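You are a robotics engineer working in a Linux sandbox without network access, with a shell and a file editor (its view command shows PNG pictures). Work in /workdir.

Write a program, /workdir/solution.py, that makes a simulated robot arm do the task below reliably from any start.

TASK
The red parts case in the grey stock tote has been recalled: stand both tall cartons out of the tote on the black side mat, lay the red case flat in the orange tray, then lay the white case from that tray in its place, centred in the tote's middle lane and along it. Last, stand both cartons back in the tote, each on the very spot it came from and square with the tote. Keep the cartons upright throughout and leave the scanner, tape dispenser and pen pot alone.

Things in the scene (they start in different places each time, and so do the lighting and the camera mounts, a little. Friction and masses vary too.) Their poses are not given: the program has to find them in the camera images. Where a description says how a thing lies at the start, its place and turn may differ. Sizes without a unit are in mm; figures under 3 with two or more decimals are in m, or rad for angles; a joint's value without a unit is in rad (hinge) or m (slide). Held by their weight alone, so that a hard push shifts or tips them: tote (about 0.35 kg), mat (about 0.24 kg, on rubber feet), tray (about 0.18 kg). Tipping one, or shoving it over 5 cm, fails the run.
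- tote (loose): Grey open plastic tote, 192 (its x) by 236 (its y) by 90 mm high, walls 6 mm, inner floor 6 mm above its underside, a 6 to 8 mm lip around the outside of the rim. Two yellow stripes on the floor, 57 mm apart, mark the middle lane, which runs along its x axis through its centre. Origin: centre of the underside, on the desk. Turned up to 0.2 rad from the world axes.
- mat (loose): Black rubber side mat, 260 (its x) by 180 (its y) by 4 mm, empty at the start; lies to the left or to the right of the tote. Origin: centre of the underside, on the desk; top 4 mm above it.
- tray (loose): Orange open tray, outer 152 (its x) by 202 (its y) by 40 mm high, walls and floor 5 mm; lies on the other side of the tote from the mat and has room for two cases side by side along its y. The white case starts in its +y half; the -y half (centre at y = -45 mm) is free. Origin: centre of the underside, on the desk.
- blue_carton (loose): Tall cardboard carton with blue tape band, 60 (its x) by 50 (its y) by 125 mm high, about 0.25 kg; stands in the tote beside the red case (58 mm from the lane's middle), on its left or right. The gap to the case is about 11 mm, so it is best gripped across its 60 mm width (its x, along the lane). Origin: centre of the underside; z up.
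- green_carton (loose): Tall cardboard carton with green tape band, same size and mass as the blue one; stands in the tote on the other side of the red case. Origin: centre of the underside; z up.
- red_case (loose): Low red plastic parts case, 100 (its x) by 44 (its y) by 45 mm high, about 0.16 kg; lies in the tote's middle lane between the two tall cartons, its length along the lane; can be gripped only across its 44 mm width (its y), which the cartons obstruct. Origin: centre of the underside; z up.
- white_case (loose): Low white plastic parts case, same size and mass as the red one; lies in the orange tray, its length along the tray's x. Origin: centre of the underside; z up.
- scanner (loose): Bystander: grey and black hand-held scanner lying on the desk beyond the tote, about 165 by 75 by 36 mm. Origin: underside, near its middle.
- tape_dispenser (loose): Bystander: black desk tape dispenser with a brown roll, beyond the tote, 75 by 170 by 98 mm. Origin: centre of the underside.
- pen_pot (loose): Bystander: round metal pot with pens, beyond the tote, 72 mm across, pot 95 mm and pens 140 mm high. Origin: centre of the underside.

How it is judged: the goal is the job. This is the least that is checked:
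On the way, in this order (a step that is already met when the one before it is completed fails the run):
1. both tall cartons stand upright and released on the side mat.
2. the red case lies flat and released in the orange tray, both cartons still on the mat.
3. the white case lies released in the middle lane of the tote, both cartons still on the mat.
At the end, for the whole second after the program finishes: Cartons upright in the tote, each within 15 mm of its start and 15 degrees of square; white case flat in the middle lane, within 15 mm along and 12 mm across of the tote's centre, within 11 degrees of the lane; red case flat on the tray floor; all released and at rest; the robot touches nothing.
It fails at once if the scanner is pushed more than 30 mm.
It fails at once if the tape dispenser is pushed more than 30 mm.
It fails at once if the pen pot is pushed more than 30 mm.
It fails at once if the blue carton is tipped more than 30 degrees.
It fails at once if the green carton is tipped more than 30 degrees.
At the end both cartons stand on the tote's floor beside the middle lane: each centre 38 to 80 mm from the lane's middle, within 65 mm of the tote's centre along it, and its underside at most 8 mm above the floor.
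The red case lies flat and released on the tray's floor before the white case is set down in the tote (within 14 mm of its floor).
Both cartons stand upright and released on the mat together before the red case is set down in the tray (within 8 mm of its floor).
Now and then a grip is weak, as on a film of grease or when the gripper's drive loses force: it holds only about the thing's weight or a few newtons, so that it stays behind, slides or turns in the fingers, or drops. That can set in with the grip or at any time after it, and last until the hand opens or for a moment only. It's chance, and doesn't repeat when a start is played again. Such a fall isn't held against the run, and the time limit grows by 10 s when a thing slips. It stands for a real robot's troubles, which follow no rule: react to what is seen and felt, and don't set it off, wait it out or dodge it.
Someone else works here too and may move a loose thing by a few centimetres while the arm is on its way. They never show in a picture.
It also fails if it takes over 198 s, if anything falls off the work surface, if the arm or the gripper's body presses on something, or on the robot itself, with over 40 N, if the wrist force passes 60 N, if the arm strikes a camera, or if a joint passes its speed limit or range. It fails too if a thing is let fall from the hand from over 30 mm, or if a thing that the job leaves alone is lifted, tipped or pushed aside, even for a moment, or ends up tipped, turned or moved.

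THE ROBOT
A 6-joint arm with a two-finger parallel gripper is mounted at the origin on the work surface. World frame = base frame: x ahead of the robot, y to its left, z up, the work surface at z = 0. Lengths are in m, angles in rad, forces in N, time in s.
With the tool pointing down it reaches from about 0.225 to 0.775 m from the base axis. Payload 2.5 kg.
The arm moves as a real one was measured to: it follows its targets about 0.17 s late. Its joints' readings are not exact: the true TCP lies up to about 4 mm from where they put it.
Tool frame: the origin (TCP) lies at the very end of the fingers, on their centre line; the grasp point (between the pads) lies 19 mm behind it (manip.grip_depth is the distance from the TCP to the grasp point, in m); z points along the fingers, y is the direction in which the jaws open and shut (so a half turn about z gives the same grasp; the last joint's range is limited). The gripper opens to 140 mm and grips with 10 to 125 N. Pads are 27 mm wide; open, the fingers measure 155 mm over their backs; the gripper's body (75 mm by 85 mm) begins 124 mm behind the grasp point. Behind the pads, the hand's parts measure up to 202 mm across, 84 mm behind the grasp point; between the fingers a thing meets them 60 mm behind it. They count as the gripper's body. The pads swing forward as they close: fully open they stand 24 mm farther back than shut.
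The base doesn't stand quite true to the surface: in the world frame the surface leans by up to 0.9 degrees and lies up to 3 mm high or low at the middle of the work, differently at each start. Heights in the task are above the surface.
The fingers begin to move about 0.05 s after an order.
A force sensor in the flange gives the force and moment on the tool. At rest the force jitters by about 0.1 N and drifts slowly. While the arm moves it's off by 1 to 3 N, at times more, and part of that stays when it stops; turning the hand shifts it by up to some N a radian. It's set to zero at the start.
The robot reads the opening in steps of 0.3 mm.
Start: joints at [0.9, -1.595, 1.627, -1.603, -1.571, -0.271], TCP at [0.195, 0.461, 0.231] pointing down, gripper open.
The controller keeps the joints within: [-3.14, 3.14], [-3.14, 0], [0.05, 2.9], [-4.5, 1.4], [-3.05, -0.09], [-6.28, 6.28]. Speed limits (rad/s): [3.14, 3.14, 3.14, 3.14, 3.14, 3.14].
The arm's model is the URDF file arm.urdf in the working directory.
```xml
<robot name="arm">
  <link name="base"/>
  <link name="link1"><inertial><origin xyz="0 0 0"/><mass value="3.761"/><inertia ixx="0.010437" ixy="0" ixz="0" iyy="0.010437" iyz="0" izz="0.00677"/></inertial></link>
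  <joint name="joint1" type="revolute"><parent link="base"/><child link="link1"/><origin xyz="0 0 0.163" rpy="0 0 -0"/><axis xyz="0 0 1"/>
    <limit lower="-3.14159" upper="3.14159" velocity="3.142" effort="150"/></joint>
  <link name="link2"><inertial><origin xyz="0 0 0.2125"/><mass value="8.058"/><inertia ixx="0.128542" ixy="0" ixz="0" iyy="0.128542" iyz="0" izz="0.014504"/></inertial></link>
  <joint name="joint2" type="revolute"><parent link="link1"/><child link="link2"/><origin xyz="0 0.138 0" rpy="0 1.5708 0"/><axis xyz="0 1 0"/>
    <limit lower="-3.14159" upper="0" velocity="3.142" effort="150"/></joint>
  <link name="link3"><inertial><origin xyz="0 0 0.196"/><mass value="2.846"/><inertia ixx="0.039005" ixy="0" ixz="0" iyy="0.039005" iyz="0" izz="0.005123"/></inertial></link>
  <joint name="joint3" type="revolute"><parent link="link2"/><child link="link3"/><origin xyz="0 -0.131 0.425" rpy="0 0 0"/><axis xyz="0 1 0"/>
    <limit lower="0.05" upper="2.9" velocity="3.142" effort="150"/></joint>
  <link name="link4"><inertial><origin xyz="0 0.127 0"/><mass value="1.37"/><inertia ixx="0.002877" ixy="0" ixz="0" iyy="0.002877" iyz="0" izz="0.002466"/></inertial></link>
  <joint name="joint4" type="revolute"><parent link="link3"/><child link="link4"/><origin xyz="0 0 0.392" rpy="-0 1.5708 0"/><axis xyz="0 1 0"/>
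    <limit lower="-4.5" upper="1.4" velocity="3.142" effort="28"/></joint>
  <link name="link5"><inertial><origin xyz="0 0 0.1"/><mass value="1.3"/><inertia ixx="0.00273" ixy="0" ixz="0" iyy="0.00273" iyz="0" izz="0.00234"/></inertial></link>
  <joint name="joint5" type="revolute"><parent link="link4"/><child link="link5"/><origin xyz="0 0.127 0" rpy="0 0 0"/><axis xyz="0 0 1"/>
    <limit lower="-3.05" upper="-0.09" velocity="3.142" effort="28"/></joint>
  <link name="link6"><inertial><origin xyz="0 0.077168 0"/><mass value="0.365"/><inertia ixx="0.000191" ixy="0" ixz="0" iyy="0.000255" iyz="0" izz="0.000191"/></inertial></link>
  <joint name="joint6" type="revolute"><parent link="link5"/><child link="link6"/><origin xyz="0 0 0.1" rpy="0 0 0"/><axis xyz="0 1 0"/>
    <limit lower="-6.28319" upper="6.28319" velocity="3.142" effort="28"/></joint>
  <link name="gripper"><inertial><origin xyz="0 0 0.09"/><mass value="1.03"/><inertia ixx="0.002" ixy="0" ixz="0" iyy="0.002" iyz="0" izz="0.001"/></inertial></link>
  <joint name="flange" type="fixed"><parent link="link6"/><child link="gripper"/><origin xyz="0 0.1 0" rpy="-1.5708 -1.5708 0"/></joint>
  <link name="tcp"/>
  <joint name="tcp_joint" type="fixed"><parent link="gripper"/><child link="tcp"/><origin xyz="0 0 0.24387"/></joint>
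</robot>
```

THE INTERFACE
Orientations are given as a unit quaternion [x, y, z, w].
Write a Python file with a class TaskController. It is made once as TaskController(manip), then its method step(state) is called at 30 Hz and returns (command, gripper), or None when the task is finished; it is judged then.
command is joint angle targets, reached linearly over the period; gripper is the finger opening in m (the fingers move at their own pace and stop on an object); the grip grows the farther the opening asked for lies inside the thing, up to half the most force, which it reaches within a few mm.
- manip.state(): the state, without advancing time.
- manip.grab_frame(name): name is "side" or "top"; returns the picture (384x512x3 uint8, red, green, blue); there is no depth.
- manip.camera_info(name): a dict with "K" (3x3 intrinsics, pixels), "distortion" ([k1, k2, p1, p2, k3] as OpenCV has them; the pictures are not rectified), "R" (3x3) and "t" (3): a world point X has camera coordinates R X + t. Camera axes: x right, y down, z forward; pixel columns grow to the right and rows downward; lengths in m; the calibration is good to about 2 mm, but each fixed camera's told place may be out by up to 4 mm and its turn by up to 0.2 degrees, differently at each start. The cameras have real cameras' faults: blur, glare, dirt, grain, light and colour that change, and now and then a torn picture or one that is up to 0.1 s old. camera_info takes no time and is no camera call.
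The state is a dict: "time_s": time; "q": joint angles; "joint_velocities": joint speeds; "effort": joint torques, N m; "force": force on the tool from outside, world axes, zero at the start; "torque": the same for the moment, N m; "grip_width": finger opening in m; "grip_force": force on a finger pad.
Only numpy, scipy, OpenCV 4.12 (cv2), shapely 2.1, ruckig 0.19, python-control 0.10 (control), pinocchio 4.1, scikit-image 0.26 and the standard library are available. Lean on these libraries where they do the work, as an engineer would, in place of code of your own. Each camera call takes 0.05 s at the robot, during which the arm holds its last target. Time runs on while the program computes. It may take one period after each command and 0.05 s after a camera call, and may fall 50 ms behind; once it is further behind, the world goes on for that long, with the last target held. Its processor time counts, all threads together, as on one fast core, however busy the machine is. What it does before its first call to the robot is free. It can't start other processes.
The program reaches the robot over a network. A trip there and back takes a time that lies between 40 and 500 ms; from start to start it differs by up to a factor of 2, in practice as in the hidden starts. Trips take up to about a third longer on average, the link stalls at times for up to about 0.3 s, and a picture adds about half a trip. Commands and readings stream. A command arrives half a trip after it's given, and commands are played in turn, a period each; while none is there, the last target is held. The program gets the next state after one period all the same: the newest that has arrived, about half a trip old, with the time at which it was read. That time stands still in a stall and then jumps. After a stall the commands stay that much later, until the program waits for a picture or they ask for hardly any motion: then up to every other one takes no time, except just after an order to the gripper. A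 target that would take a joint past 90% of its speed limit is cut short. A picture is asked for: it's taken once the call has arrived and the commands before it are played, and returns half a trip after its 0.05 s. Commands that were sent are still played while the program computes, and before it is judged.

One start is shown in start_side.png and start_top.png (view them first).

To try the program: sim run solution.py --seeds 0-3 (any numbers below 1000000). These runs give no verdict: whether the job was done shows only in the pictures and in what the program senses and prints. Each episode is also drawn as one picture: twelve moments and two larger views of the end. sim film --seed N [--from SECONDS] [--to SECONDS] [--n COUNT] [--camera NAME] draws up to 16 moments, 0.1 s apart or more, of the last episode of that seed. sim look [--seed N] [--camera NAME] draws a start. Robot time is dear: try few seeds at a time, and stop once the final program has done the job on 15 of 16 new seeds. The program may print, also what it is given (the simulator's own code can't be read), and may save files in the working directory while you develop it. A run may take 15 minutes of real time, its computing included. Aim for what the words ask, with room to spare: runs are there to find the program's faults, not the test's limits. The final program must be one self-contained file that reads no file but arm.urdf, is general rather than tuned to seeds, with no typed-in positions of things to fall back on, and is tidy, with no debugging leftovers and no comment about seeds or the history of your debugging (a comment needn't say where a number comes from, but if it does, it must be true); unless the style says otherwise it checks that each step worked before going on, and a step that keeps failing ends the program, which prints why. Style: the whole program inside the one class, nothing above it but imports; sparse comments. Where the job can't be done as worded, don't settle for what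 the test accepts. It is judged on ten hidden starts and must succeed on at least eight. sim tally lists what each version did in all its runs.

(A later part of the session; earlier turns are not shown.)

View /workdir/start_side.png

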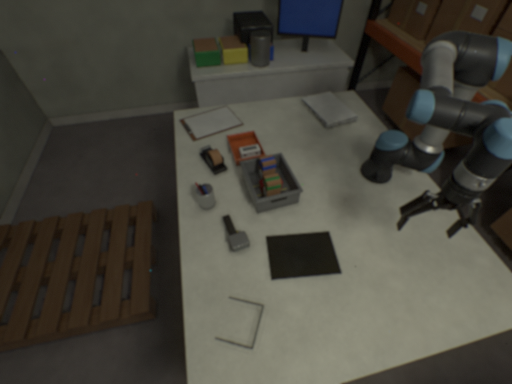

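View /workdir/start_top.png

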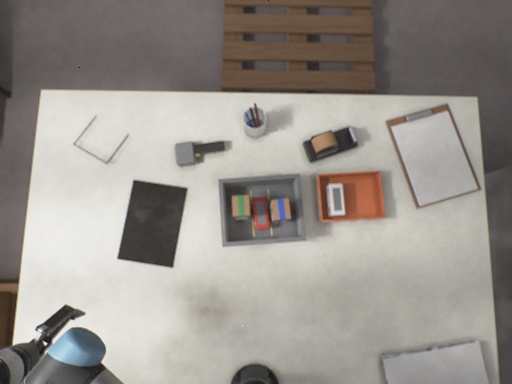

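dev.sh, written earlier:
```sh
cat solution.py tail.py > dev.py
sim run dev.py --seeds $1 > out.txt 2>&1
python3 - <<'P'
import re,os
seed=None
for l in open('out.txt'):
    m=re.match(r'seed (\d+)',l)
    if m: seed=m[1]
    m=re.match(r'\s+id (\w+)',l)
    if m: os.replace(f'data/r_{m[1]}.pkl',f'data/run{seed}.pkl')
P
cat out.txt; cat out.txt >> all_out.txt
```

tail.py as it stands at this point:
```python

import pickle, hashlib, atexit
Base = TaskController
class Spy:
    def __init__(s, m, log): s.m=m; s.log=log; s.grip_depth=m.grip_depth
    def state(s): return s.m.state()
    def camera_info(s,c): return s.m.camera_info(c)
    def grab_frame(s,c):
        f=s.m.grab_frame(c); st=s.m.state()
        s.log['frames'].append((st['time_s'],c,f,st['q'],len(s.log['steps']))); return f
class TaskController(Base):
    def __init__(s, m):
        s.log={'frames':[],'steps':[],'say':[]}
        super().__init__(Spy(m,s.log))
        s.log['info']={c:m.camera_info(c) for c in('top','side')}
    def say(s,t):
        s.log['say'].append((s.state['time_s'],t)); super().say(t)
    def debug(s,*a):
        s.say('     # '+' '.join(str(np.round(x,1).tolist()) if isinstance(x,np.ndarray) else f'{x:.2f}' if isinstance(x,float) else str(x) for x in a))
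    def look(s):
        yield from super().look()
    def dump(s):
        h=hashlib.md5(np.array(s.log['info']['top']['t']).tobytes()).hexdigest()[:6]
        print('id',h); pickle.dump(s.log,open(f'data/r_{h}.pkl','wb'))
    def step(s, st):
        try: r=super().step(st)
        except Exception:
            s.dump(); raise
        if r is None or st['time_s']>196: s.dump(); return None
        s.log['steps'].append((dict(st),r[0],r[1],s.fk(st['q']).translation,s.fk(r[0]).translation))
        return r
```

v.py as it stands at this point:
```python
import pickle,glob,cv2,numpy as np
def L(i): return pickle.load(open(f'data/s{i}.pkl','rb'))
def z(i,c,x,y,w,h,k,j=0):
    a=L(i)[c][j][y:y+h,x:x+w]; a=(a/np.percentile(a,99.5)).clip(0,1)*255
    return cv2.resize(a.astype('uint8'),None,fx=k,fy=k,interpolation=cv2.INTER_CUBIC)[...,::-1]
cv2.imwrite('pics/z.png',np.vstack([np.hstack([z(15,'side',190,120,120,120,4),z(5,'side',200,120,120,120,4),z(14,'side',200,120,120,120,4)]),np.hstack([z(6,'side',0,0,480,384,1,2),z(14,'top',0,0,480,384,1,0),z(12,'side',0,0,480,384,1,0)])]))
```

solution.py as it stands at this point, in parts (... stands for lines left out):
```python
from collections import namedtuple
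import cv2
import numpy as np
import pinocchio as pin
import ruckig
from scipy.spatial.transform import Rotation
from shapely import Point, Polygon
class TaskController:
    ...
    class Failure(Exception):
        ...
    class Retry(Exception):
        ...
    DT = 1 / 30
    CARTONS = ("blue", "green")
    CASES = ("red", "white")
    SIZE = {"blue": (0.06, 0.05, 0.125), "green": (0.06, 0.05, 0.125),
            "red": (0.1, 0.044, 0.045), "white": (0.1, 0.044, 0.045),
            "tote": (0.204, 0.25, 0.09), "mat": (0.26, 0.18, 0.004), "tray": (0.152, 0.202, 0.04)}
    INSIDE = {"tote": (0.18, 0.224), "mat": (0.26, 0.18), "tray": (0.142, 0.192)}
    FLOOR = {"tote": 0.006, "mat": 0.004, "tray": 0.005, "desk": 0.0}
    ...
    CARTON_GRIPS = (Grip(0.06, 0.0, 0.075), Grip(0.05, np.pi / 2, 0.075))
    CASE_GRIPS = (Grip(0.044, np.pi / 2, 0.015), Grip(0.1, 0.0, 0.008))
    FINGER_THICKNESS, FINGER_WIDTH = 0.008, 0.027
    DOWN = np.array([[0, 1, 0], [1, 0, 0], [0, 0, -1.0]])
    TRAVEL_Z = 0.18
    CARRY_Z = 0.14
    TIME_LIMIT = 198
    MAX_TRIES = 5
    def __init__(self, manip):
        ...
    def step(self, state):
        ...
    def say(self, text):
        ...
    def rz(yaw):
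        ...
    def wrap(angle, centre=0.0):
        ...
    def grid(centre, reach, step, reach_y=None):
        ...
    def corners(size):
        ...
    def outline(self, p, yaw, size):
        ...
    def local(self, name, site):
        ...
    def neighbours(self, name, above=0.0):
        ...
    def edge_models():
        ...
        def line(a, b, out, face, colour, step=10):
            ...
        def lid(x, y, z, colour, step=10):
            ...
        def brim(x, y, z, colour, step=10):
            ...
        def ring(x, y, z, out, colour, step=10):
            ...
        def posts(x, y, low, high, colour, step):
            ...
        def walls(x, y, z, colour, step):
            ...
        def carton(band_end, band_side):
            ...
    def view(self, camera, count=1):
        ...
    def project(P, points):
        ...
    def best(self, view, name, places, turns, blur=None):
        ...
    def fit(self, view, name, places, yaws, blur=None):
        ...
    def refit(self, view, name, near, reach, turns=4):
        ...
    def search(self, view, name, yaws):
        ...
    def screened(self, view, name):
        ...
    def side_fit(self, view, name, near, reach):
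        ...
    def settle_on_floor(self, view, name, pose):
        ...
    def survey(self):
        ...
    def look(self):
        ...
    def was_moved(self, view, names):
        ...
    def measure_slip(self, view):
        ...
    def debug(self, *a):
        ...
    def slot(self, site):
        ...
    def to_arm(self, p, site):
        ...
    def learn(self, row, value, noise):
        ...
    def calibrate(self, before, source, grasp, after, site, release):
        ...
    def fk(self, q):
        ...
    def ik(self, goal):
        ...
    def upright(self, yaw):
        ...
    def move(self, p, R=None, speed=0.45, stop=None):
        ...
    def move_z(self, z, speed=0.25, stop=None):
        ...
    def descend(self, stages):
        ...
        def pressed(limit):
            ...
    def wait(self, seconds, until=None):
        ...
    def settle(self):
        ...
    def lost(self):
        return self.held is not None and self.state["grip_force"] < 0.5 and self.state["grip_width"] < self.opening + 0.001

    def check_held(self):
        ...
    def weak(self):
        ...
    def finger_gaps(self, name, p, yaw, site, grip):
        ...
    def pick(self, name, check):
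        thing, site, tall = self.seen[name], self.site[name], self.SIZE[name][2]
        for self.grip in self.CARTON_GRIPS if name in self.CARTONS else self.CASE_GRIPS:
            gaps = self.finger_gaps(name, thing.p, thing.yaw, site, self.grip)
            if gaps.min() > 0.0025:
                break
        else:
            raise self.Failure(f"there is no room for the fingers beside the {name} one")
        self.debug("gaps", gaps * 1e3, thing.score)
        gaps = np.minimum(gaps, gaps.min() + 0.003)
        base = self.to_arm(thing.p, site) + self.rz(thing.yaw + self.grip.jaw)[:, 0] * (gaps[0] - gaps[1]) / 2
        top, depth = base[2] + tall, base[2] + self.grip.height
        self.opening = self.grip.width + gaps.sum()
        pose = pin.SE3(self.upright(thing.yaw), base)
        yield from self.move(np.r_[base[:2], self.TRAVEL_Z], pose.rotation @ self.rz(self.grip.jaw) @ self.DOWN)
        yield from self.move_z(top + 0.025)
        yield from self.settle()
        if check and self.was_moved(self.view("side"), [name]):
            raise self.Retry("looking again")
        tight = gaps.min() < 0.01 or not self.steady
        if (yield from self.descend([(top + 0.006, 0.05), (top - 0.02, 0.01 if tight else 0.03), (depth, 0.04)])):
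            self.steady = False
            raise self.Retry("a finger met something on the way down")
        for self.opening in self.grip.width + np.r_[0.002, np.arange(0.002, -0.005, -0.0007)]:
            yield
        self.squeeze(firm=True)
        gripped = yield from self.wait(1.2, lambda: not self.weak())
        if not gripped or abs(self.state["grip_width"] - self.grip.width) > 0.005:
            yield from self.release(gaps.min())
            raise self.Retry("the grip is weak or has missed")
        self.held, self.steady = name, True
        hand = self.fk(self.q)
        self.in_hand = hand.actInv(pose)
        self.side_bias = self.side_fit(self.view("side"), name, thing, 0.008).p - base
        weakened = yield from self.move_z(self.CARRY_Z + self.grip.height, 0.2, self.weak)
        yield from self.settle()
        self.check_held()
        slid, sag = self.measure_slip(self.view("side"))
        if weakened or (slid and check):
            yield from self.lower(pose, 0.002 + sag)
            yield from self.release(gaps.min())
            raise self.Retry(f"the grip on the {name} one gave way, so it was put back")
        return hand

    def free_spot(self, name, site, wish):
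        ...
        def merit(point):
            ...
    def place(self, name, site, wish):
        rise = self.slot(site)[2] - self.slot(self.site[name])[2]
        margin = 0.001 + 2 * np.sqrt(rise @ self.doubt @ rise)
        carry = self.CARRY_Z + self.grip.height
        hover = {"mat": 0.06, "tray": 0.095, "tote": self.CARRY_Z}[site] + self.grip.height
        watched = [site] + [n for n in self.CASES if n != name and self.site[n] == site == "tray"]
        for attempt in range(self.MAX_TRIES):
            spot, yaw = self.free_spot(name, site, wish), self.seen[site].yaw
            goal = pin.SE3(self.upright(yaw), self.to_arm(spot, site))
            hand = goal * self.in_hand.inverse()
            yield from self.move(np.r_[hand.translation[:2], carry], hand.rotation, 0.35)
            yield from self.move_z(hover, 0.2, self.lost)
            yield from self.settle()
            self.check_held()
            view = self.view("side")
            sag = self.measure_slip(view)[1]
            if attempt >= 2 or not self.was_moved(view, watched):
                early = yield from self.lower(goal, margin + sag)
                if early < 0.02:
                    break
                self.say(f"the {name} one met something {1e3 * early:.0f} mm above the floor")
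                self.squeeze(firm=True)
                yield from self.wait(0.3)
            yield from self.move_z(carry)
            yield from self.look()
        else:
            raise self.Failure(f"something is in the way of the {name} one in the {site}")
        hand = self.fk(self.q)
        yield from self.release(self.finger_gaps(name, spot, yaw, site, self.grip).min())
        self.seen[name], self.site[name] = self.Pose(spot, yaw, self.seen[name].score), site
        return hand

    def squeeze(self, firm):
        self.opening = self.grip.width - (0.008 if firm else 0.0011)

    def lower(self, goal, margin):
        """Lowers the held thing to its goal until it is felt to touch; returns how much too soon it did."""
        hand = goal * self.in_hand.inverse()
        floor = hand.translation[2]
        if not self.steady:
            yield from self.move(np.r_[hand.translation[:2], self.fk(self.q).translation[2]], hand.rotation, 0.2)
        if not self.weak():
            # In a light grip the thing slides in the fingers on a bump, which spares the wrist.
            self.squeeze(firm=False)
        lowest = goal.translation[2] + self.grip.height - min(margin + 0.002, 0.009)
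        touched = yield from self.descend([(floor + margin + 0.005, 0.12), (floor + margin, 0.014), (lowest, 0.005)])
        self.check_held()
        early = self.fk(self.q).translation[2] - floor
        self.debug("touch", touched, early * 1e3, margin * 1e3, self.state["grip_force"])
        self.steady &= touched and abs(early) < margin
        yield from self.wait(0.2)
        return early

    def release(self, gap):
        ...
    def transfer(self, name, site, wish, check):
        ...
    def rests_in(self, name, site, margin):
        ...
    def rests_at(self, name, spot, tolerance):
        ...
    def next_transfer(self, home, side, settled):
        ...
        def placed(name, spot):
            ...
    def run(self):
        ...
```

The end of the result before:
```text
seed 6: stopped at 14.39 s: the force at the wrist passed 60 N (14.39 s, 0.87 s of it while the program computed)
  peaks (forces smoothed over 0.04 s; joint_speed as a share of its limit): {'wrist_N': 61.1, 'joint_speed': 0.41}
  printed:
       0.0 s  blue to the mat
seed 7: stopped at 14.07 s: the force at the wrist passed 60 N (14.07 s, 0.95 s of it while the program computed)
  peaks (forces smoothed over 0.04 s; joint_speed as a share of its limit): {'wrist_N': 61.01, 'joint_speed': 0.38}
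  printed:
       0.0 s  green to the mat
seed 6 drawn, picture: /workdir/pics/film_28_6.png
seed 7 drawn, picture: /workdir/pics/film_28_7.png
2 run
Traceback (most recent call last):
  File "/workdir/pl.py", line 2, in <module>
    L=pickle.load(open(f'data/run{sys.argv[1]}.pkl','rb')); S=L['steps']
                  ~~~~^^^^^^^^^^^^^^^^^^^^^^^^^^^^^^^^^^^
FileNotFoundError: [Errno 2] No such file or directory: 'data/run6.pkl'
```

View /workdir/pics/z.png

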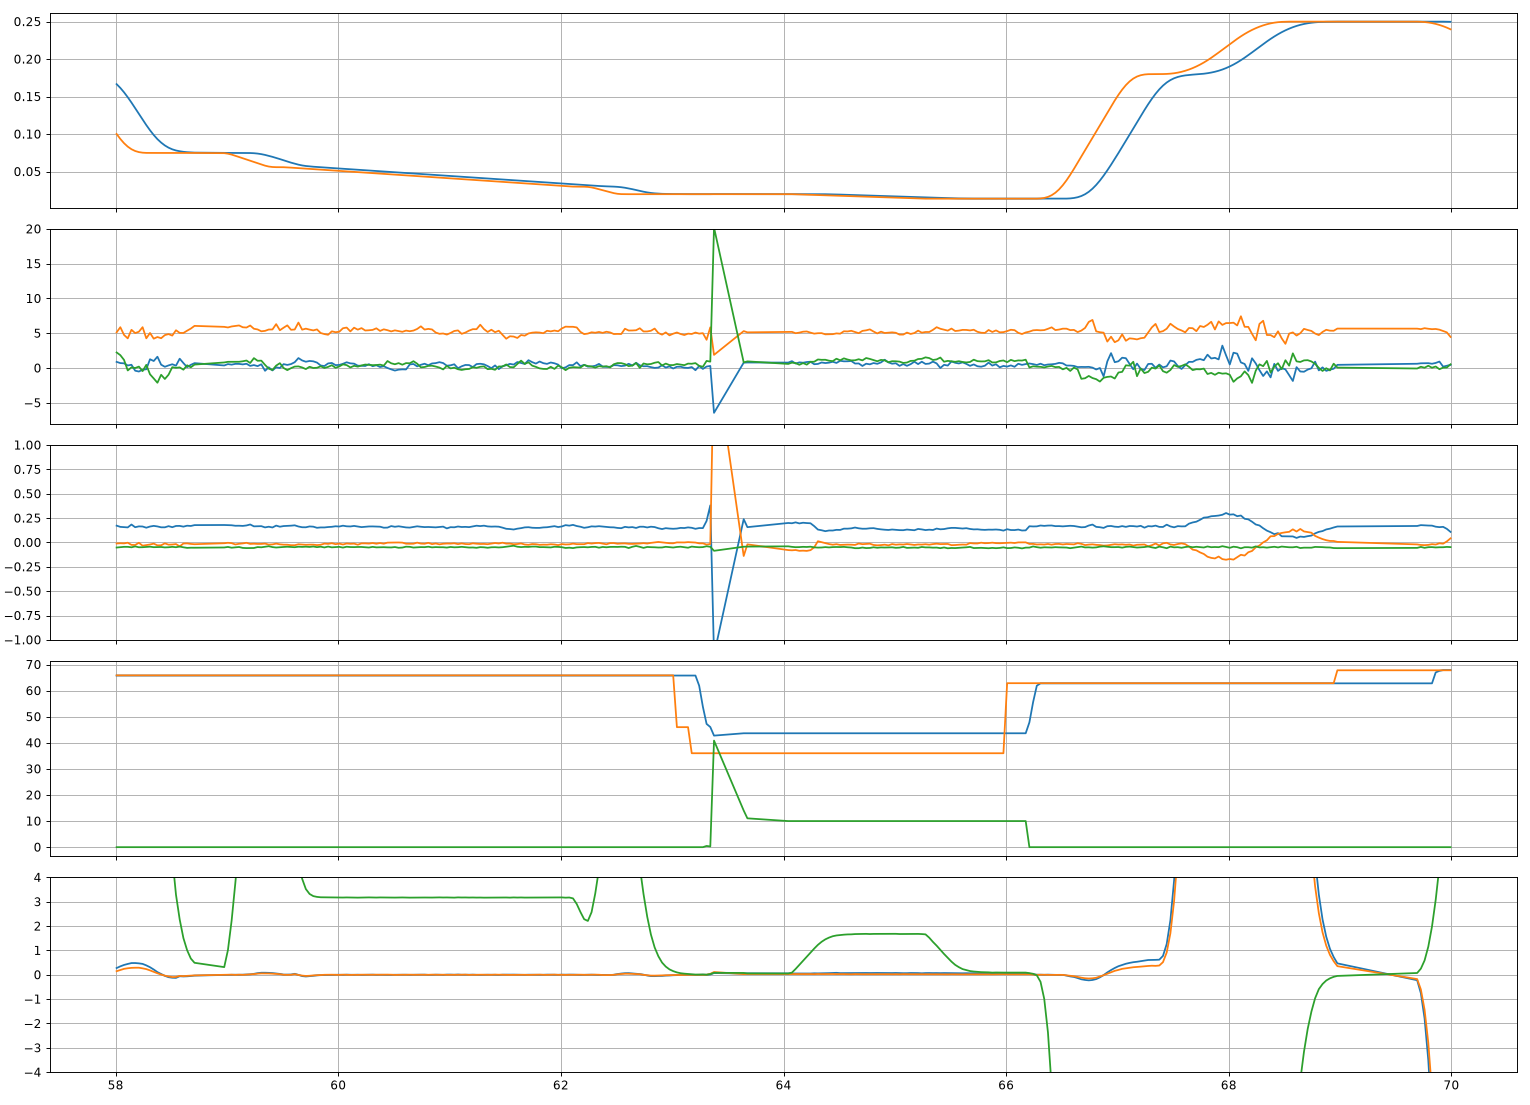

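```bash
cd /workdir; cat >> tail.py <<'E'
    def lower(s,goal,margin):
        z=(goal*s.in_hand.inverse()).translation[2]
        yield from s.move_z(z+0.006,0.12)
        for depth in (0.0011,0.0005):
            s.opening=s.grip.width-depth
            yield from s.wait(0.6)
            tr=[]
            def st():
                tr.append((round(s.state['force'][2]),round(s.state['grip_force']))); return s.state['force'][2]>35
            yield from s.move_z(z-0.012,0.004,st)
            print(depth,tr[::4]); yield from s.move_z(s.fk(s.q).translation[2]+0.006)
        raise s.Failure('test end')
E
bash dev.sh 6 | grep -v '#'; cp tail0.py tail.py
```

```text
seed 6: ran (20.84 s, 0.88 s of it while the program computed)
  peaks (forces smoothed over 0.04 s; joint_speed as a share of its limit): {'wrist_N': 43.99, 'joint_speed': 0.41}
  printed:
       0.0 s  blue to the mat
    0.0011 [(-1, 41), (-1, 41), (-1, 41), (-1, 41), (-1, 41), (-1, 41), (-1, 41), (6, 42), (13, 42), (19, 42), (26, 43), (33, 43)]
    0.0005 [(-2, 19), (-2, 19), (-2, 19), (-2, 19), (-2, 19), (-2, 19), (-2, 19), (3, 19), (9, 19), (16, 20), (22, 20), (26, 20), (31, 21), (35, 22)]
      19.4 s  giving up: test end
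    id 4c1943
seed 6 drawn, picture: /workdir/pics/film_29_6.png
1 run
```

```bash
cd /workdir; python3 - <<'E'
s=open('solution.py').read()
def R(a,b):
    global s
    assert s.count(a)==1,a
    s=s.replace(a,b)
R('''        if not self.weak():
            # In a light grip the thing slides in the fingers on a bump, which spares the wrist.
            self.squeeze(firm=False)
''','')
R('''    def squeeze(self, firm):
        self.opening = self.grip.width - (0.008 if firm else 0.0011)

''','')
R('''                self.squeeze(firm=True)
                yield from self.wait(0.3)
''','')
R('''np.r_[0.002, np.arange(0.002, -0.005, -0.0007)]:
            yield
        self.squeeze(firm=True)
''','''np.r_[0.002, np.arange(0.002, -0.005, -0.0007), -0.008]:
            yield
''')
R('''self.state["grip_force"] < 0.5 and self.state["grip_width"] < self.opening + 0.001''','''self.state["grip_width"] < self.grip.width - 0.0055''')
open('solution.py','w').write(s)
t=open('tail0.py').read()
t=t.replace("        s.log['steps'].append(","        if st['time_s']>s.next_dump and (abs(st['force'][2])>25 or s.lost() or not s.log['steps']): s.dump(); s.next_dump=st['time_s']+3\n        s.log['steps'].append(").replace("class TaskController(Base):","class TaskController(Base):\n    next_dump=-1")
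t=t.replace("print('id',h); pickle","(print('id',h) if not s.log['steps'] else 0); pickle")
open('tail0.py','w').write(t);open('tail.py','w').write(t)
E
bash dev.sh 6-15 | grep -vE '#|to the|drawn'; grep -E "^seed.*s of|result|touch" out.txt | awk '/^seed/{printf "\n%s %s ",$1,$2;next} /result/{printf "%s%s%s | ",$5,$6,$7} /touch/{printf "%s/%s ",$6,$7}'
```

```text
seed 6: ran (149.33 s, 1.75 s of it while the program computed)
  peaks (forces smoothed over 0.04 s; joint_speed as a share of its limit): {'wrist_N': 26.41, 'joint_speed': 0.52}
  printed:
    id 4c1943
      64.4 s  white has slid 43 mm and turned 11 deg in the fingers
      67.9 s  the grip on the white one gave way, so it was put back
      70.5 s  white is 15 mm from where it was expected
      80.1 s  white has slid 28 mm and turned 6 deg in the fingers
      82.9 s  the grip on the white one gave way, so it was put back
      94.9 s  white has slid 26 mm and turned 6 deg in the fingers
      96.8 s  white has slid 6 mm and turned -6 deg in the fingers
     147.1 s  done
seed 7: ran (106.72 s, 1.83 s of it while the program computed)
  peaks (forces smoothed over 0.04 s; joint_speed as a share of its limit): {'wrist_N': 16.39, 'joint_speed': 0.6}
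  printed:
    id 7601a3
     104.7 s  done
seed 8: ran (187.22 s, 1.93 s of it while the program computed)
  peaks (forces smoothed over 0.04 s; joint_speed as a share of its limit): {'wrist_N': 19.92, 'joint_speed': 0.54}; upsets: ['mat was moved 16 mm at 12.3 s']
  printed:
    id 299061
      12.8 s  mat seems to have been moved
      15.2 s  mat is 16 mm from where it was expected
      68.2 s  white has slid 26 mm and turned 3 deg in the fingers
      77.1 s  the grip on the white one gave way, so it was put back
      79.8 s  white is 23 mm from where it was expected
      89.7 s  white has slid 27 mm and turned 0 deg in the fingers
      92.7 s  the grip on the white one gave way, so it was put back
     104.9 s  white has slid 55 mm and turned 0 deg in the fingers
     135.9 s  white has slid 39 mm and turned -9 deg in the fingers
     184.8 s  done
seed 9: ran (148.33 s, 2.58 s of it while the program computed)
  peaks (forces smoothed over 0.04 s; joint_speed as a share of its limit): {'wrist_N': 16.44, 'joint_speed': 0.54}; upsets: ['mat was moved 22 mm at 13.0 s']
  printed:
    id ce713a
      13.5 s  mat seems to have been moved
      16.2 s  mat is 22 mm from where it was expected
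      74.5 s  the grip on the white one gave way, so it was put back
      88.3 s  the grip on the white one gave way, so it was put back
     145.8 s  done
seed 10: ran (103.41 s, 1.8 s of it while the program computed)
  peaks (forces smoothed over 0.04 s; joint_speed as a share of its limit): {'wrist_N': 18.39, 'joint_speed': 0.52}
  printed:
    id 397477
     101.4 s  done
seed 11: ran (106.0 s, 2.33 s of it while the program computed)
  peaks (forces smoothed over 0.04 s; joint_speed as a share of its limit): {'wrist_N': 25.33, 'joint_speed': 0.76}
  printed:
    id 2d7790
      60.6 s  white has slid 28 mm and turned 6 deg in the fingers
      63.1 s  the grip on the white one gave way, so it was put back
      65.6 s  white is 16 mm from where it was expected
      74.8 s  white has slid 28 mm and turned 3 deg in the fingers
      77.5 s  the grip on the white one gave way, so it was put back
      88.9 s  white has slid 26 mm and turned -3 deg in the fingers
      91.2 s  white has slid 11 mm and turned -17 deg in the fingers
     104.6 s  giving up: a pose is out of reach
seed 12: ran (111.97 s, 2.11 s of it while the program computed)
  peaks (forces smoothed over 0.04 s; joint_speed as a share of its limit): {'wrist_N': 17.23, 'joint_speed': 0.61}
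  printed:
    id c97a77
     109.7 s  done
seed 13: ran (110.47 s, 2.62 s of it while the program computed)
  peaks (forces smoothed over 0.04 s; joint_speed as a share of its limit): {'wrist_N': 12.4, 'joint_speed': 0.7}; upsets: ['mat was moved 32 mm at 11.0 s']
  printed:
    id 9ab0bf
      12.8 s  mat seems to have been moved
      15.1 s  mat is 32 mm from where it was expected
     108.4 s  done
seed 14: ran (144.15 s, 2.88 s of it while the program computed)
  peaks (forces smoothed over 0.04 s; joint_speed as a share of its limit): {'wrist_N': 14.22, 'joint_speed': 0.47}
  printed:
    id 7263f6
      64.3 s  the grip on the white one gave way, so it was put back
      76.7 s  white has slid 28 mm and turned 0 deg in the fingers
      86.5 s  the grip on the white one gave way, so it was put back
      89.1 s  white is 18 mm from where it was expected
     141.8 s  done
seed 15: ran (148.86 s, 2.52 s of it while the program computed)
  peaks (forces smoothed over 0.04 s; joint_speed as a share of its limit): {'wrist_N': 28.4, 'joint_speed': 0.52}
  printed:
    id 1eb74f
      61.5 s  white has slid 37 mm and turned 17 deg in the fingers
      64.4 s  the grip on the white one gave way, so it was put back
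      75.9 s  white has slid 26 mm and turned -6 deg in the fingers
      84.4 s  the grip on the white one gave way, so it was put back
      95.9 s  white has slid 29 mm and turned -6 deg in the fingers
      98.1 s  white has slid 5 mm and turned 6 deg in the fingers
     146.8 s  done
10 run

seed 6: 3.68/13.07 [-3.3,-0.4]-0.05 | -0.73/5.92 [-0.6,1.7]0.00 | -0.80/8.66 [1.9,-0.8]0.01 | 5.51/6.00 [15.1,46.2]-0.13 | 12.73/6.00 [12.4,49.5]-0.22 | -31.12/6.90 [2.1,1.5]0.01 | 1.24/2.38 [2.4,-0.4]0.03 | -0.40/2.14 [1.2,1.0]0.01 | 
seed 7: -4.88/8.07 [-0.6,3.6]-0.01 | -0.48/2.92 [-1.4,0.2]0.00 | 5.13/7.16 [-1.3,-1.5]0.01 | -0.78/4.40 [0.8,2.3]0.00 | 1.52/2.38 [-2.3,-0.7]-0.02 | 0.91/2.13 [-0.6,-0.5]-0.01 | 
seed 8: 1.17/8.07 [-0.5,-2.8]0.01 | -0.32/2.92 [-0.1,1.4]0.00 | 1.14/7.16 [0.9,1.1]-0.02 | -22.21/6.00 [13.9,42.4]0.01 | 8.25/6.00 [15.9,36.5]-0.12 | -54.05/14.90 [4.1,0.9]0.10 | -31.66/1.00 [-3.7,-0.6]0.01 | 0.88/2.38 [-0.1,-0.4]0.01 | 0.27/2.14 [-0.5,1.1]-0.01 | 
seed 9: 0.25/8.07 [4.7,-2.6]0.00 | -1.30/2.92 [4.3,0.3]0.02 | 3.51/14.66 [0.3,4.3]-0.03 | 0.39/2.50 [11.6,45.7]0.08 | -4.50/2.50 [11.5,44.2]0.08 | 1.54/2.90 [0.1,0.8]0.00 | 1.58/5.38 [0.2,-1.0]-0.01 | -0.16/6.13 [-0.1,1.0]0.01 | 
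seed 10: -0.72/8.07 [0.6,2.3]0.01 | -0.89/3.92 [-0.5,0.6]-0.00 | 2.50/9.16 [0.6,0.8]-0.01 | 0.07/2.90 [0.4,1.5]-0.00 | 1.26/2.38 [0.6,0.0]-0.01 | 0.02/2.13 [0.2,0.4]-0.01 | 
seed 11: -1.97/8.07 [-6.2,-4.1]0.00 | 0.26/2.92 [-0.7,0.9]-0.00 | 2.12/8.16 [3.4,2.0]0.01 | 14.26/6.00 [16.2,39.1]0.09 | 10.14/6.00 [12.3,30.6]-0.02 | -31.06/6.90 
seed 12: 0.29/8.07 [-1.2,1.3]-0.02 | 1.80/2.92 [0.0,-0.4]-0.01 | -3.38/11.66 [0.3,2.0]0.01 | 1.58/2.90 [0.6,1.7]-0.00 | -0.01/2.38 [-2.0,-0.3]0.01 | 1.93/3.13 [0.0,-0.2]0.03 | 
seed 13: 1.27/8.07 [3.3,0.3]-0.00 | -0.89/2.92 [4.6,-0.1]0.02 | 2.63/7.16 [0.7,3.7]0.00 | 0.26/2.90 [0.6,0.3]-0.01 | 1.45/2.38 [-0.4,-0.0]0.01 | -0.07/4.13 [-1.6,-0.2]-0.01 | 
seed 14: -1.40/8.07 [-4.5,-1.3]0.00 | -0.07/2.92 [-1.4,0.1]-0.02 | 1.84/7.16 [0.5,5.5]0.01 | -4.00/2.00 [-10.8,40.7]-0.07 | -27.42/6.00 [7.1,39.5]-0.07 | 1.28/5.40 [0.0,1.4]0.00 | 0.87/2.38 [2.0,0.1]0.03 | 0.95/4.13 [-0.4,0.3]0.02 | 
seed 15: 2.72/8.07 [-3.6,-2.0]-0.01 | 1.33/2.92 [-0.0,0.4]-0.02 | -6.28/9.66 [4.1,6.2]0.00 | 16.38/6.00 [15.1,45.2]-0.09 | -20.28/6.00 [7.1,43.3]-0.10 | -32.96/6.90 [3.9,-2.3]0.00 | -0.01/2.38 [0.8,0.1]0.01 | 1.19/2.14 [0.5,0.6]-0.01 |
```

```bash
cd /workdir; cat > v.py <<'E'
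import pickle,numpy as np,cv2
import solution
ims=[]
for s,ts in ((6,(62.6,64.6,97)),(8,(66.4,68.4,105)),(11,(59,60.8,91.4)),(15,(59.8,61.7,98.3))):
    L=pickle.load(open(f'data/run{s}.pkl','rb')); I=L['info']['side']; P=I['K']@np.c_[I['R'],I['t']]
    for t in ts:
        fr=min([x for x in L['frames'] if x[1]=='side'],key=lambda x:abs(x[0]-t)); p=L['steps'][fr[4]-1][4]
        u,v=solution.TaskController.project(P,p[None])[0].astype(int)
        a=fr[2][v-35:v+35,u-35:u+35]; a=(a/np.percentile(a,99.5)).clip(0,1)*255
        ims.append(cv2.resize(a.astype('u1'),None,fx=5,fy=5,interpolation=cv2.INTER_CUBIC)[...,::-1])
cv2.imwrite('pics/m.png',np.hstack([np.vstack(ims[i*3:i*3+3]) for i in range(4)]))
for s,a,b in((9,69,74),(14,59.5,62.5)):
    L=pickle.load(open(f'data/run{s}.pkl','rb'))
    print([(round(x[0]['time_s'],2),round(x[2]*1e3),round(x[0]['grip_width']*1e3,1),round(x[0]['grip_force'])) for x in L['steps'] if a<x[0]['time_s']<b and x[2]<.046][:40])
L=pickle.load(open(f'data/run11.pkl','rb')); print(L['steps'][-1][1],L['steps'][-1][4])
E
python3 v.py; grep -A75 "^seed 11: ran" out.txt | tail -48
```

View /workdir/pics/m.png

```text
[(72.42, 45, 65.2, 0), (72.46, 45, 65.2, 0), (72.49, 44, 65.2, 0), (72.53, 43, 65.2, 0), (72.56, 42, 65.2, 0), (72.6, 42, 62.8, 0), (72.63, 41, 55.3, 0), (72.67, 40, 47.2, 0), (72.7, 40, 45.1, 0), (72.73, 36, 44.3, 0), (72.76, 36, 43.7, 7), (72.79, 36, 43.4, 17), (72.83, 36, 43.1, 30), (72.87, 36, 42.8, 40), (73.2, 36, 43.4, 22), (73.22, 36, 43.4, 17), (73.64, 36, 43.7, 14), (73.68, 36, 43.7, 14), (73.72, 36, 41.9, 63), (73.75, 36, 41.9, 63), (73.78, 36, 41.9, 63), (73.81, 36, 41.9, 63), (73.85, 36, 41.9, 63), (73.88, 36, 41.9, 63), (73.92, 36, 41.9, 63), (73.95, 36, 41.9, 64), (73.97, 36, 41.9, 64)]
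[(61.48, 45, 69.7, 0), (61.51, 45, 69.7, 0), (61.54, 44, 69.7, 0), (61.58, 43, 69.7, 0), (61.61, 42, 68.8, 0), (61.64, 42, 61.6, 0), (61.67, 41, 53.5, 0), (61.71, 40, 46.3, 0), (61.74, 40, 44.6, 0), (61.77, 36, 43.7, 7), (61.81, 36, 43.4, 17), (61.84, 36, 43.1, 27), (61.88, 36, 42.8, 37), (62.17, 36, 44.0, 5), (62.2, 36, 44.0, 4)]
[-1.46203436 -2.77626241  2.09791823 -0.99809289 -1.23658611 -1.25818802] [ 0.24989338 -0.01492204  0.24832754]
      46.0 s       # moved? white [0.0, -0.4] 0.33 0.29 0.29
      49.2 s       # touch True 2.12 8.16 61.98
      52.3 s       # offset [6.2, -4.1, 0.2, 6.4, -1.1, -1.5, 3.9, -2.5, 1.3]
      52.3 s       # result [3.4, 2.0] 0.01 0.35
      52.3 s  white to the tote
      52.3 s       # gaps [11.6, 14.0] 0.51
      56.0 s       # moved? white [0.4, -1.4] 0.36 0.32 0.31
      60.6 s       # slip? white [-19.9, -1.5, -28.0] 0.10 0.12 0.08
      60.6 s  white has slid 28 mm and turned 6 deg in the fingers
      62.6 s       # touch True 14.26 6.00 62.58
      63.1 s  the grip on the white one gave way, so it was put back
      65.6 s  white is 16 mm from where it was expected
      65.6 s       # result [16.2, 39.1] 0.09 0.53
      65.6 s  white to the tote
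      65.6 s       # gaps [12.8, 14.0] 0.53
      68.5 s       # moved? white [-0.4, -1.0] 0.26 0.30 0.30
      74.8 s       # slip? white [-19.9, -1.6, -28.0] 0.05 0.15 0.09
      74.8 s  white has slid 28 mm and turned 3 deg in the fingers
      77.0 s       # touch True 10.14 6.00 62.60
      77.5 s  the grip on the white one gave way, so it was put back
      79.9 s       # result [12.3, 30.6] -0.02 0.40
      79.9 s  white to the tote
      79.9 s       # gaps [14.0, 10.5] 0.40
      88.9 s       # slip? white [-20.0, 0.6, -26.0] -0.05 0.09 0.02
      88.9 s  white has slid 26 mm and turned -3 deg in the fingers
      91.2 s       # slip? white [-5.3, 1.0, -11.3] -0.30 0.09 0.04
      91.2 s  white has slid 11 mm and turned -17 deg in the fingers
      91.2 s       # moved? tote [3.8, -1.0] 0.50 0.44 0.43
     101.8 s       # touch True -31.06 6.90 61.17
     104.6 s  giving up: a pose is out of reach
seed 12: ran (111.97 s, 2.11 s of it while the program computed)
  peaks (forces smoothed over 0.04 s; joint_speed as a share of its limit): {'wrist_N': 17.23, 'joint_speed': 0.61}
  printed:
       0.0 s  green to the mat
       0.0 s       # gaps [14.0, 14.0] 0.50
    id c97a77
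       4.9 s       # moved? green [0.6, 0.0] 0.32 0.30 0.30
      10.3 s       # slip? green [0.0, 0.0, -1.0] 0.00 0.30 0.30
      13.0 s       # slip? green [-0.0, -0.0, 1.0] 0.00 0.29 0.29
      13.0 s       # moved? mat [0.0, 0.0] 0.59 0.55 0.55
      16.3 s       # touch True 0.29 8.07 63.24
      19.2 s       # offset [0.8, 0.2, -0.1, 0.9, -0.4, 0.1, 0.8, -0.1, -0.0]
      19.2 s       # result [-1.2, 1.3] -0.02 0.46
      19.2 s  blue to the mat
      19.2 s       # gaps [14.0, 14.0] 0.50
      22.6 s       # moved? blue [0.0, 0.0] 0.33 0.35 0.35
      28.0 s       # slip? blue [-0.0, 0.0, -1.0] 0.00 0.35 0.35
      30.8 s       # slip? blue [0.0, 0.0, 0.0] 0.00 0.27 0.27
```

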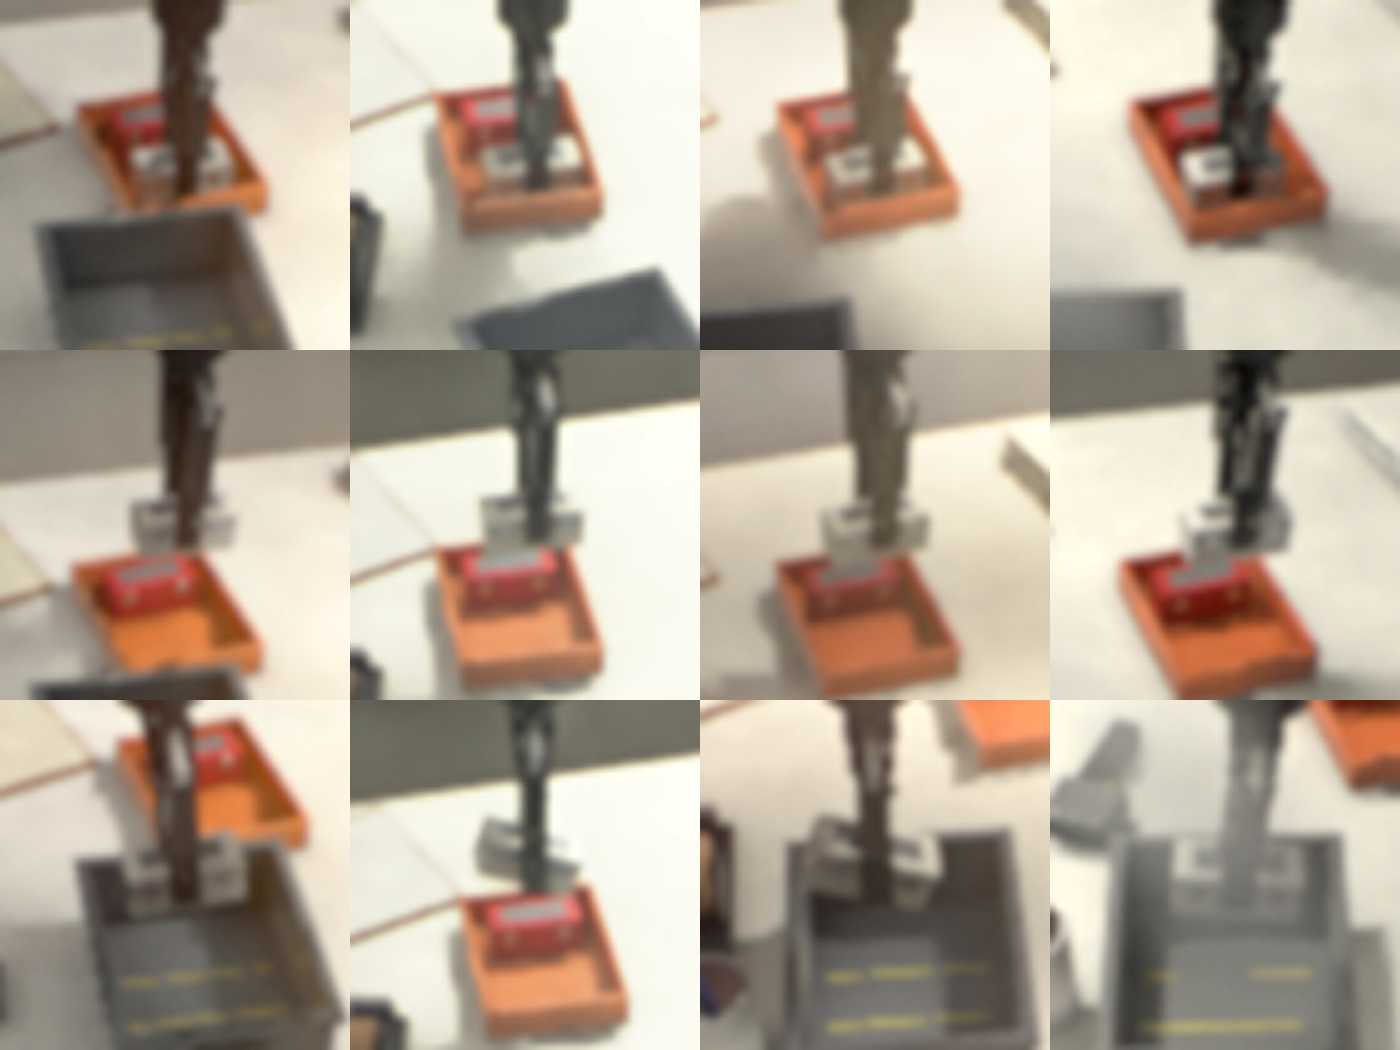

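```bash
cd /workdir; cat > v.py <<'E'
import pickle,numpy as np,matplotlib.pyplot as plt
f,ax=plt.subplots(6,2,figsize=(18,14))
for r,(s,a,b) in enumerate(((9,70,105),(14,60,102),(8,64,125),(6,60,106),(11,57,102),(15,57,106))):
    S=[x for x in pickle.load(open(f'data/run{s}.pkl','rb'))['steps'] if a<x[0]['time_s']<b]; t=[x[0]['time_s'] for x in S]
    ax[r,0].plot(t,[[x[0]['grip_width']*1e3,x[0]['grip_force'],x[3][2]*500] for x in S]); ax[r,0].set_title(s)
    ax[r,1].plot(t,[x[0]['force'][2] for x in S]); ax[r,1].set_ylim(-5,15);ax[r,1].grid()
plt.tight_layout();plt.savefig('pics/z.png',dpi=85)
E
python3 v.py; grep -E "^seed|slip\? (red|white)" all_out.txt | grep -v drawn | tail -90 | cut -c1-90
```

View /workdir/pics/z.png

```text
seed 2: ran (122.44 s, 1.27 s of it while the program computed)
seed 3: stopped at 71.51 s: the force at the wrist passed 60 N (71.51 s, 0.84 s of it whil
seed 2: ran (118.88 s, 1.69 s of it while the program computed)
      53.3 s       # slip? red [-2.0, 0.4, -2.0] 0.00 0.48 0.48
      56.0 s       # slip? red [0.0, 0.0, -1.0] 0.05 0.39 0.39
      72.3 s       # slip? white [0.0, -0.0, -1.0] 0.00 0.52 0.52
      74.6 s       # slip? white [0.0, 0.0, -2.0] 0.00 0.41 0.41
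seed 3: ran (105.61 s, 1.79 s of it while the program computed)
      47.3 s       # slip? red [-0.0, 0.0, -1.0] 0.00 0.44 0.44
      49.8 s       # slip? red [0.0, 0.0, -2.0] 0.00 0.40 0.40
      65.2 s       # slip? white [4.0, -0.4, -4.0] 0.10 0.42 0.42
      67.3 s       # slip? white [-0.0, 0.0, -7.0] 0.00 0.42 0.39
seed 4: ran (122.7 s, 3.12 s of it while the program computed)
      45.3 s       # slip? red [0.0, 0.0, 0.0] -0.05 0.32 0.32
      48.1 s       # slip? red [2.0, -0.0, -1.0] 0.00 0.28 0.28
      63.7 s       # slip? white [2.0, -0.1, -1.0] 0.05 0.28 0.28
      78.5 s       # slip? white [6.0, -0.3, 4.0] 0.05 0.24 0.23
      80.9 s       # slip? white [2.0, -0.3, 0.0] 0.00 0.29 0.29
seed 5: ran (104.32 s, 2.33 s of it while the program computed)
      42.4 s       # slip? red [0.0, 0.0, -3.0] 0.00 0.48 0.48
      45.1 s       # slip? red [2.0, -0.2, -2.0] 0.00 0.32 0.32
      60.8 s       # slip? white [2.0, -0.0, -1.0] 0.05 0.27 0.27
      62.7 s       # slip? white [-2.0, 0.2, -1.0] 0.00 0.39 0.39
seed 6: stopped at 14.39 s: the force at the wrist passed 60 N (14.39 s, 0.87 s of it whil
seed 7: stopped at 14.07 s: the force at the wrist passed 60 N (14.07 s, 0.95 s of it whil
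seed 6: ran (20.84 s, 0.88 s of it while the program computed)
seed 6: ran (149.33 s, 1.75 s of it while the program computed)
      46.5 s       # slip? red [-0.0, 0.0, -1.0] 0.00 0.28 0.28
      49.4 s       # slip? red [-0.0, 0.0, -1.0] -0.05 0.18 0.18
      64.4 s       # slip? white [-16.0, -0.5, -43.0] 0.20 0.10 0.05
      80.1 s       # slip? white [-20.0, 0.4, -28.0] 0.10 0.11 0.04
      94.9 s       # slip? white [-15.9, 1.7, -26.0] 0.10 0.12 0.02
      96.8 s       # slip? white [13.3, -0.6, -7.4] -0.10 0.12 0.01
seed 7: ran (106.72 s, 1.83 s of it while the program computed)
      45.0 s       # slip? red [0.0, -0.0, -1.0] 0.00 0.52 0.52
      48.1 s       # slip? red [-0.0, 0.0, 1.0] 0.00 0.36 0.36
      62.8 s       # slip? white [4.0, -0.1, -1.0] -0.20 0.36 0.35
      65.4 s       # slip? white [4.0, -0.4, -1.0] 0.05 0.38 0.38
seed 8: ran (187.22 s, 1.93 s of it while the program computed)
      50.1 s       # slip? red [2.0, 0.2, 1.0] -0.05 0.27 0.27
      53.3 s       # slip? red [2.0, -0.2, -2.0] 0.00 0.19 0.19
      68.2 s       # slip? white [-20.0, 1.1, -26.0] 0.05 0.14 0.01
      89.7 s       # slip? white [-20.0, 1.3, -27.0] 0.00 0.14 0.02
     104.9 s       # slip? white [5.9, -1.1, -55.0] 0.00 0.12 -0.08
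     107.2 s       # slip? white [6.0, 0.7, -20.0] -0.60 0.07 0.06
     135.9 s       # slip? white [-3.9, -0.8, -39.0] -0.15 0.13 0.08
     137.5 s       # slip? white [-0.6, -0.1, 4.0] 0.00 0.09 0.09
seed 9: ran (148.33 s, 2.58 s of it while the program computed)
      52.8 s       # slip? red [-0.0, 0.0, -2.0] -0.05 0.32 0.32
      55.8 s       # slip? red [-0.0, 0.0, -7.0] -0.05 0.23 0.22
      73.2 s       # slip? white [-2.0, 0.1, -0.0] -0.05 0.30 0.30
      86.0 s       # slip? white [-2.0, 0.1, 0.0] -0.05 0.30 0.30
     100.9 s       # slip? white [2.0, -0.1, 0.0] 0.00 0.22 0.22
     103.0 s       # slip? white [-2.0, -0.2, 2.0] -0.05 0.32 0.32
seed 10: ran (103.41 s, 1.8 s of it while the program computed)
      43.8 s       # slip? red [0.0, 0.0, -2.0] 0.00 0.40 0.40
      46.6 s       # slip? red [0.0, 0.0, -4.0] 0.00 0.35 0.35
      60.9 s       # slip? white [0.0, 0.0, 1.0] 0.00 0.32 0.32
      63.3 s       # slip? white [2.0, -0.3, 2.0] 0.00 0.38 0.38
seed 11: ran (106.0 s, 2.33 s of it while the program computed)
      42.9 s       # slip? red [2.0, -0.4, -2.0] 0.05 0.31 0.31
      46.0 s       # slip? red [4.0, -0.0, -3.0] 0.00 0.17 0.17
      60.6 s       # slip? white [-19.9, -1.5, -28.0] 0.10 0.12 0.08
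      74.8 s       # slip? white [-19.9, -1.6, -28.0] 0.05 0.15 0.09
      88.9 s       # slip? white [-20.0, 0.6, -26.0] -0.05 0.09 0.02
      91.2 s       # slip? white [-5.3, 1.0, -11.3] -0.30 0.09 0.04
seed 12: ran (111.97 s, 2.11 s of it while the program computed)
      45.0 s       # slip? red [2.0, -0.3, -2.0] 0.05 0.33 0.33
      47.9 s       # slip? red [-4.0, -0.1, -4.0] -0.05 0.35 0.35
      67.2 s       # slip? white [2.0, -0.0, 1.0] 0.00 0.43 0.43
      69.7 s       # slip? white [2.0, -0.3, -1.0] 0.00 0.40 0.40
seed 13: ran (110.47 s, 2.62 s of it while the program computed)
      49.0 s       # slip? red [0.0, -0.0, -2.0] 0.00 0.56 0.56
      51.8 s       # slip? red [2.0, 0.2, 1.0] 0.00 0.35 0.35
      66.0 s       # slip? white [-9.8, -1.9, 4.0] -0.60 0.37 0.36
      68.3 s       # slip? white [0.0, 0.0, -2.0] 0.00 0.50 0.50
seed 14: ran (144.15 s, 2.88 s of it while the program computed)
      45.1 s       # slip? red [-0.0, 0.0, -1.0] 0.00 0.43 0.43
      48.5 s       # slip? red [2.0, -0.3, -2.0] 0.00 0.24 0.23
      62.2 s       # slip? white [0.0, 0.0, 0.0] 0.00 0.26 0.26
      76.7 s       # slip? white [-17.6, 3.6, -28.0] 0.00 0.13 0.09
      98.6 s       # slip? white [-17.6, 3.6, -27.0] 0.00 0.11 0.10
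     101.1 s       # slip? white [0.0, 0.0, -2.0] -0.05 0.23 0.23
seed 15: ran (148.86 s, 2.52 s of it while the program computed)
      42.0 s       # slip? red [0.0, 0.0, 0.0] 0.00 0.18 0.18
      45.1 s       # slip? red [0.0, 0.0, -2.0] -0.05 0.17 0.17
      61.5 s       # slip? white [-14.0, -0.7, -37.0] 0.30 0.14 0.04
      75.9 s       # slip? white [4.0, 0.1, -26.0] -0.10 0.14 0.06
      95.9 s       # slip? white [4.0, 0.0, -29.0] -0.10 0.14 0.05
      98.1 s       # slip? white [-7.3, 1.4, -5.8] 0.10 0.10 0.06
```

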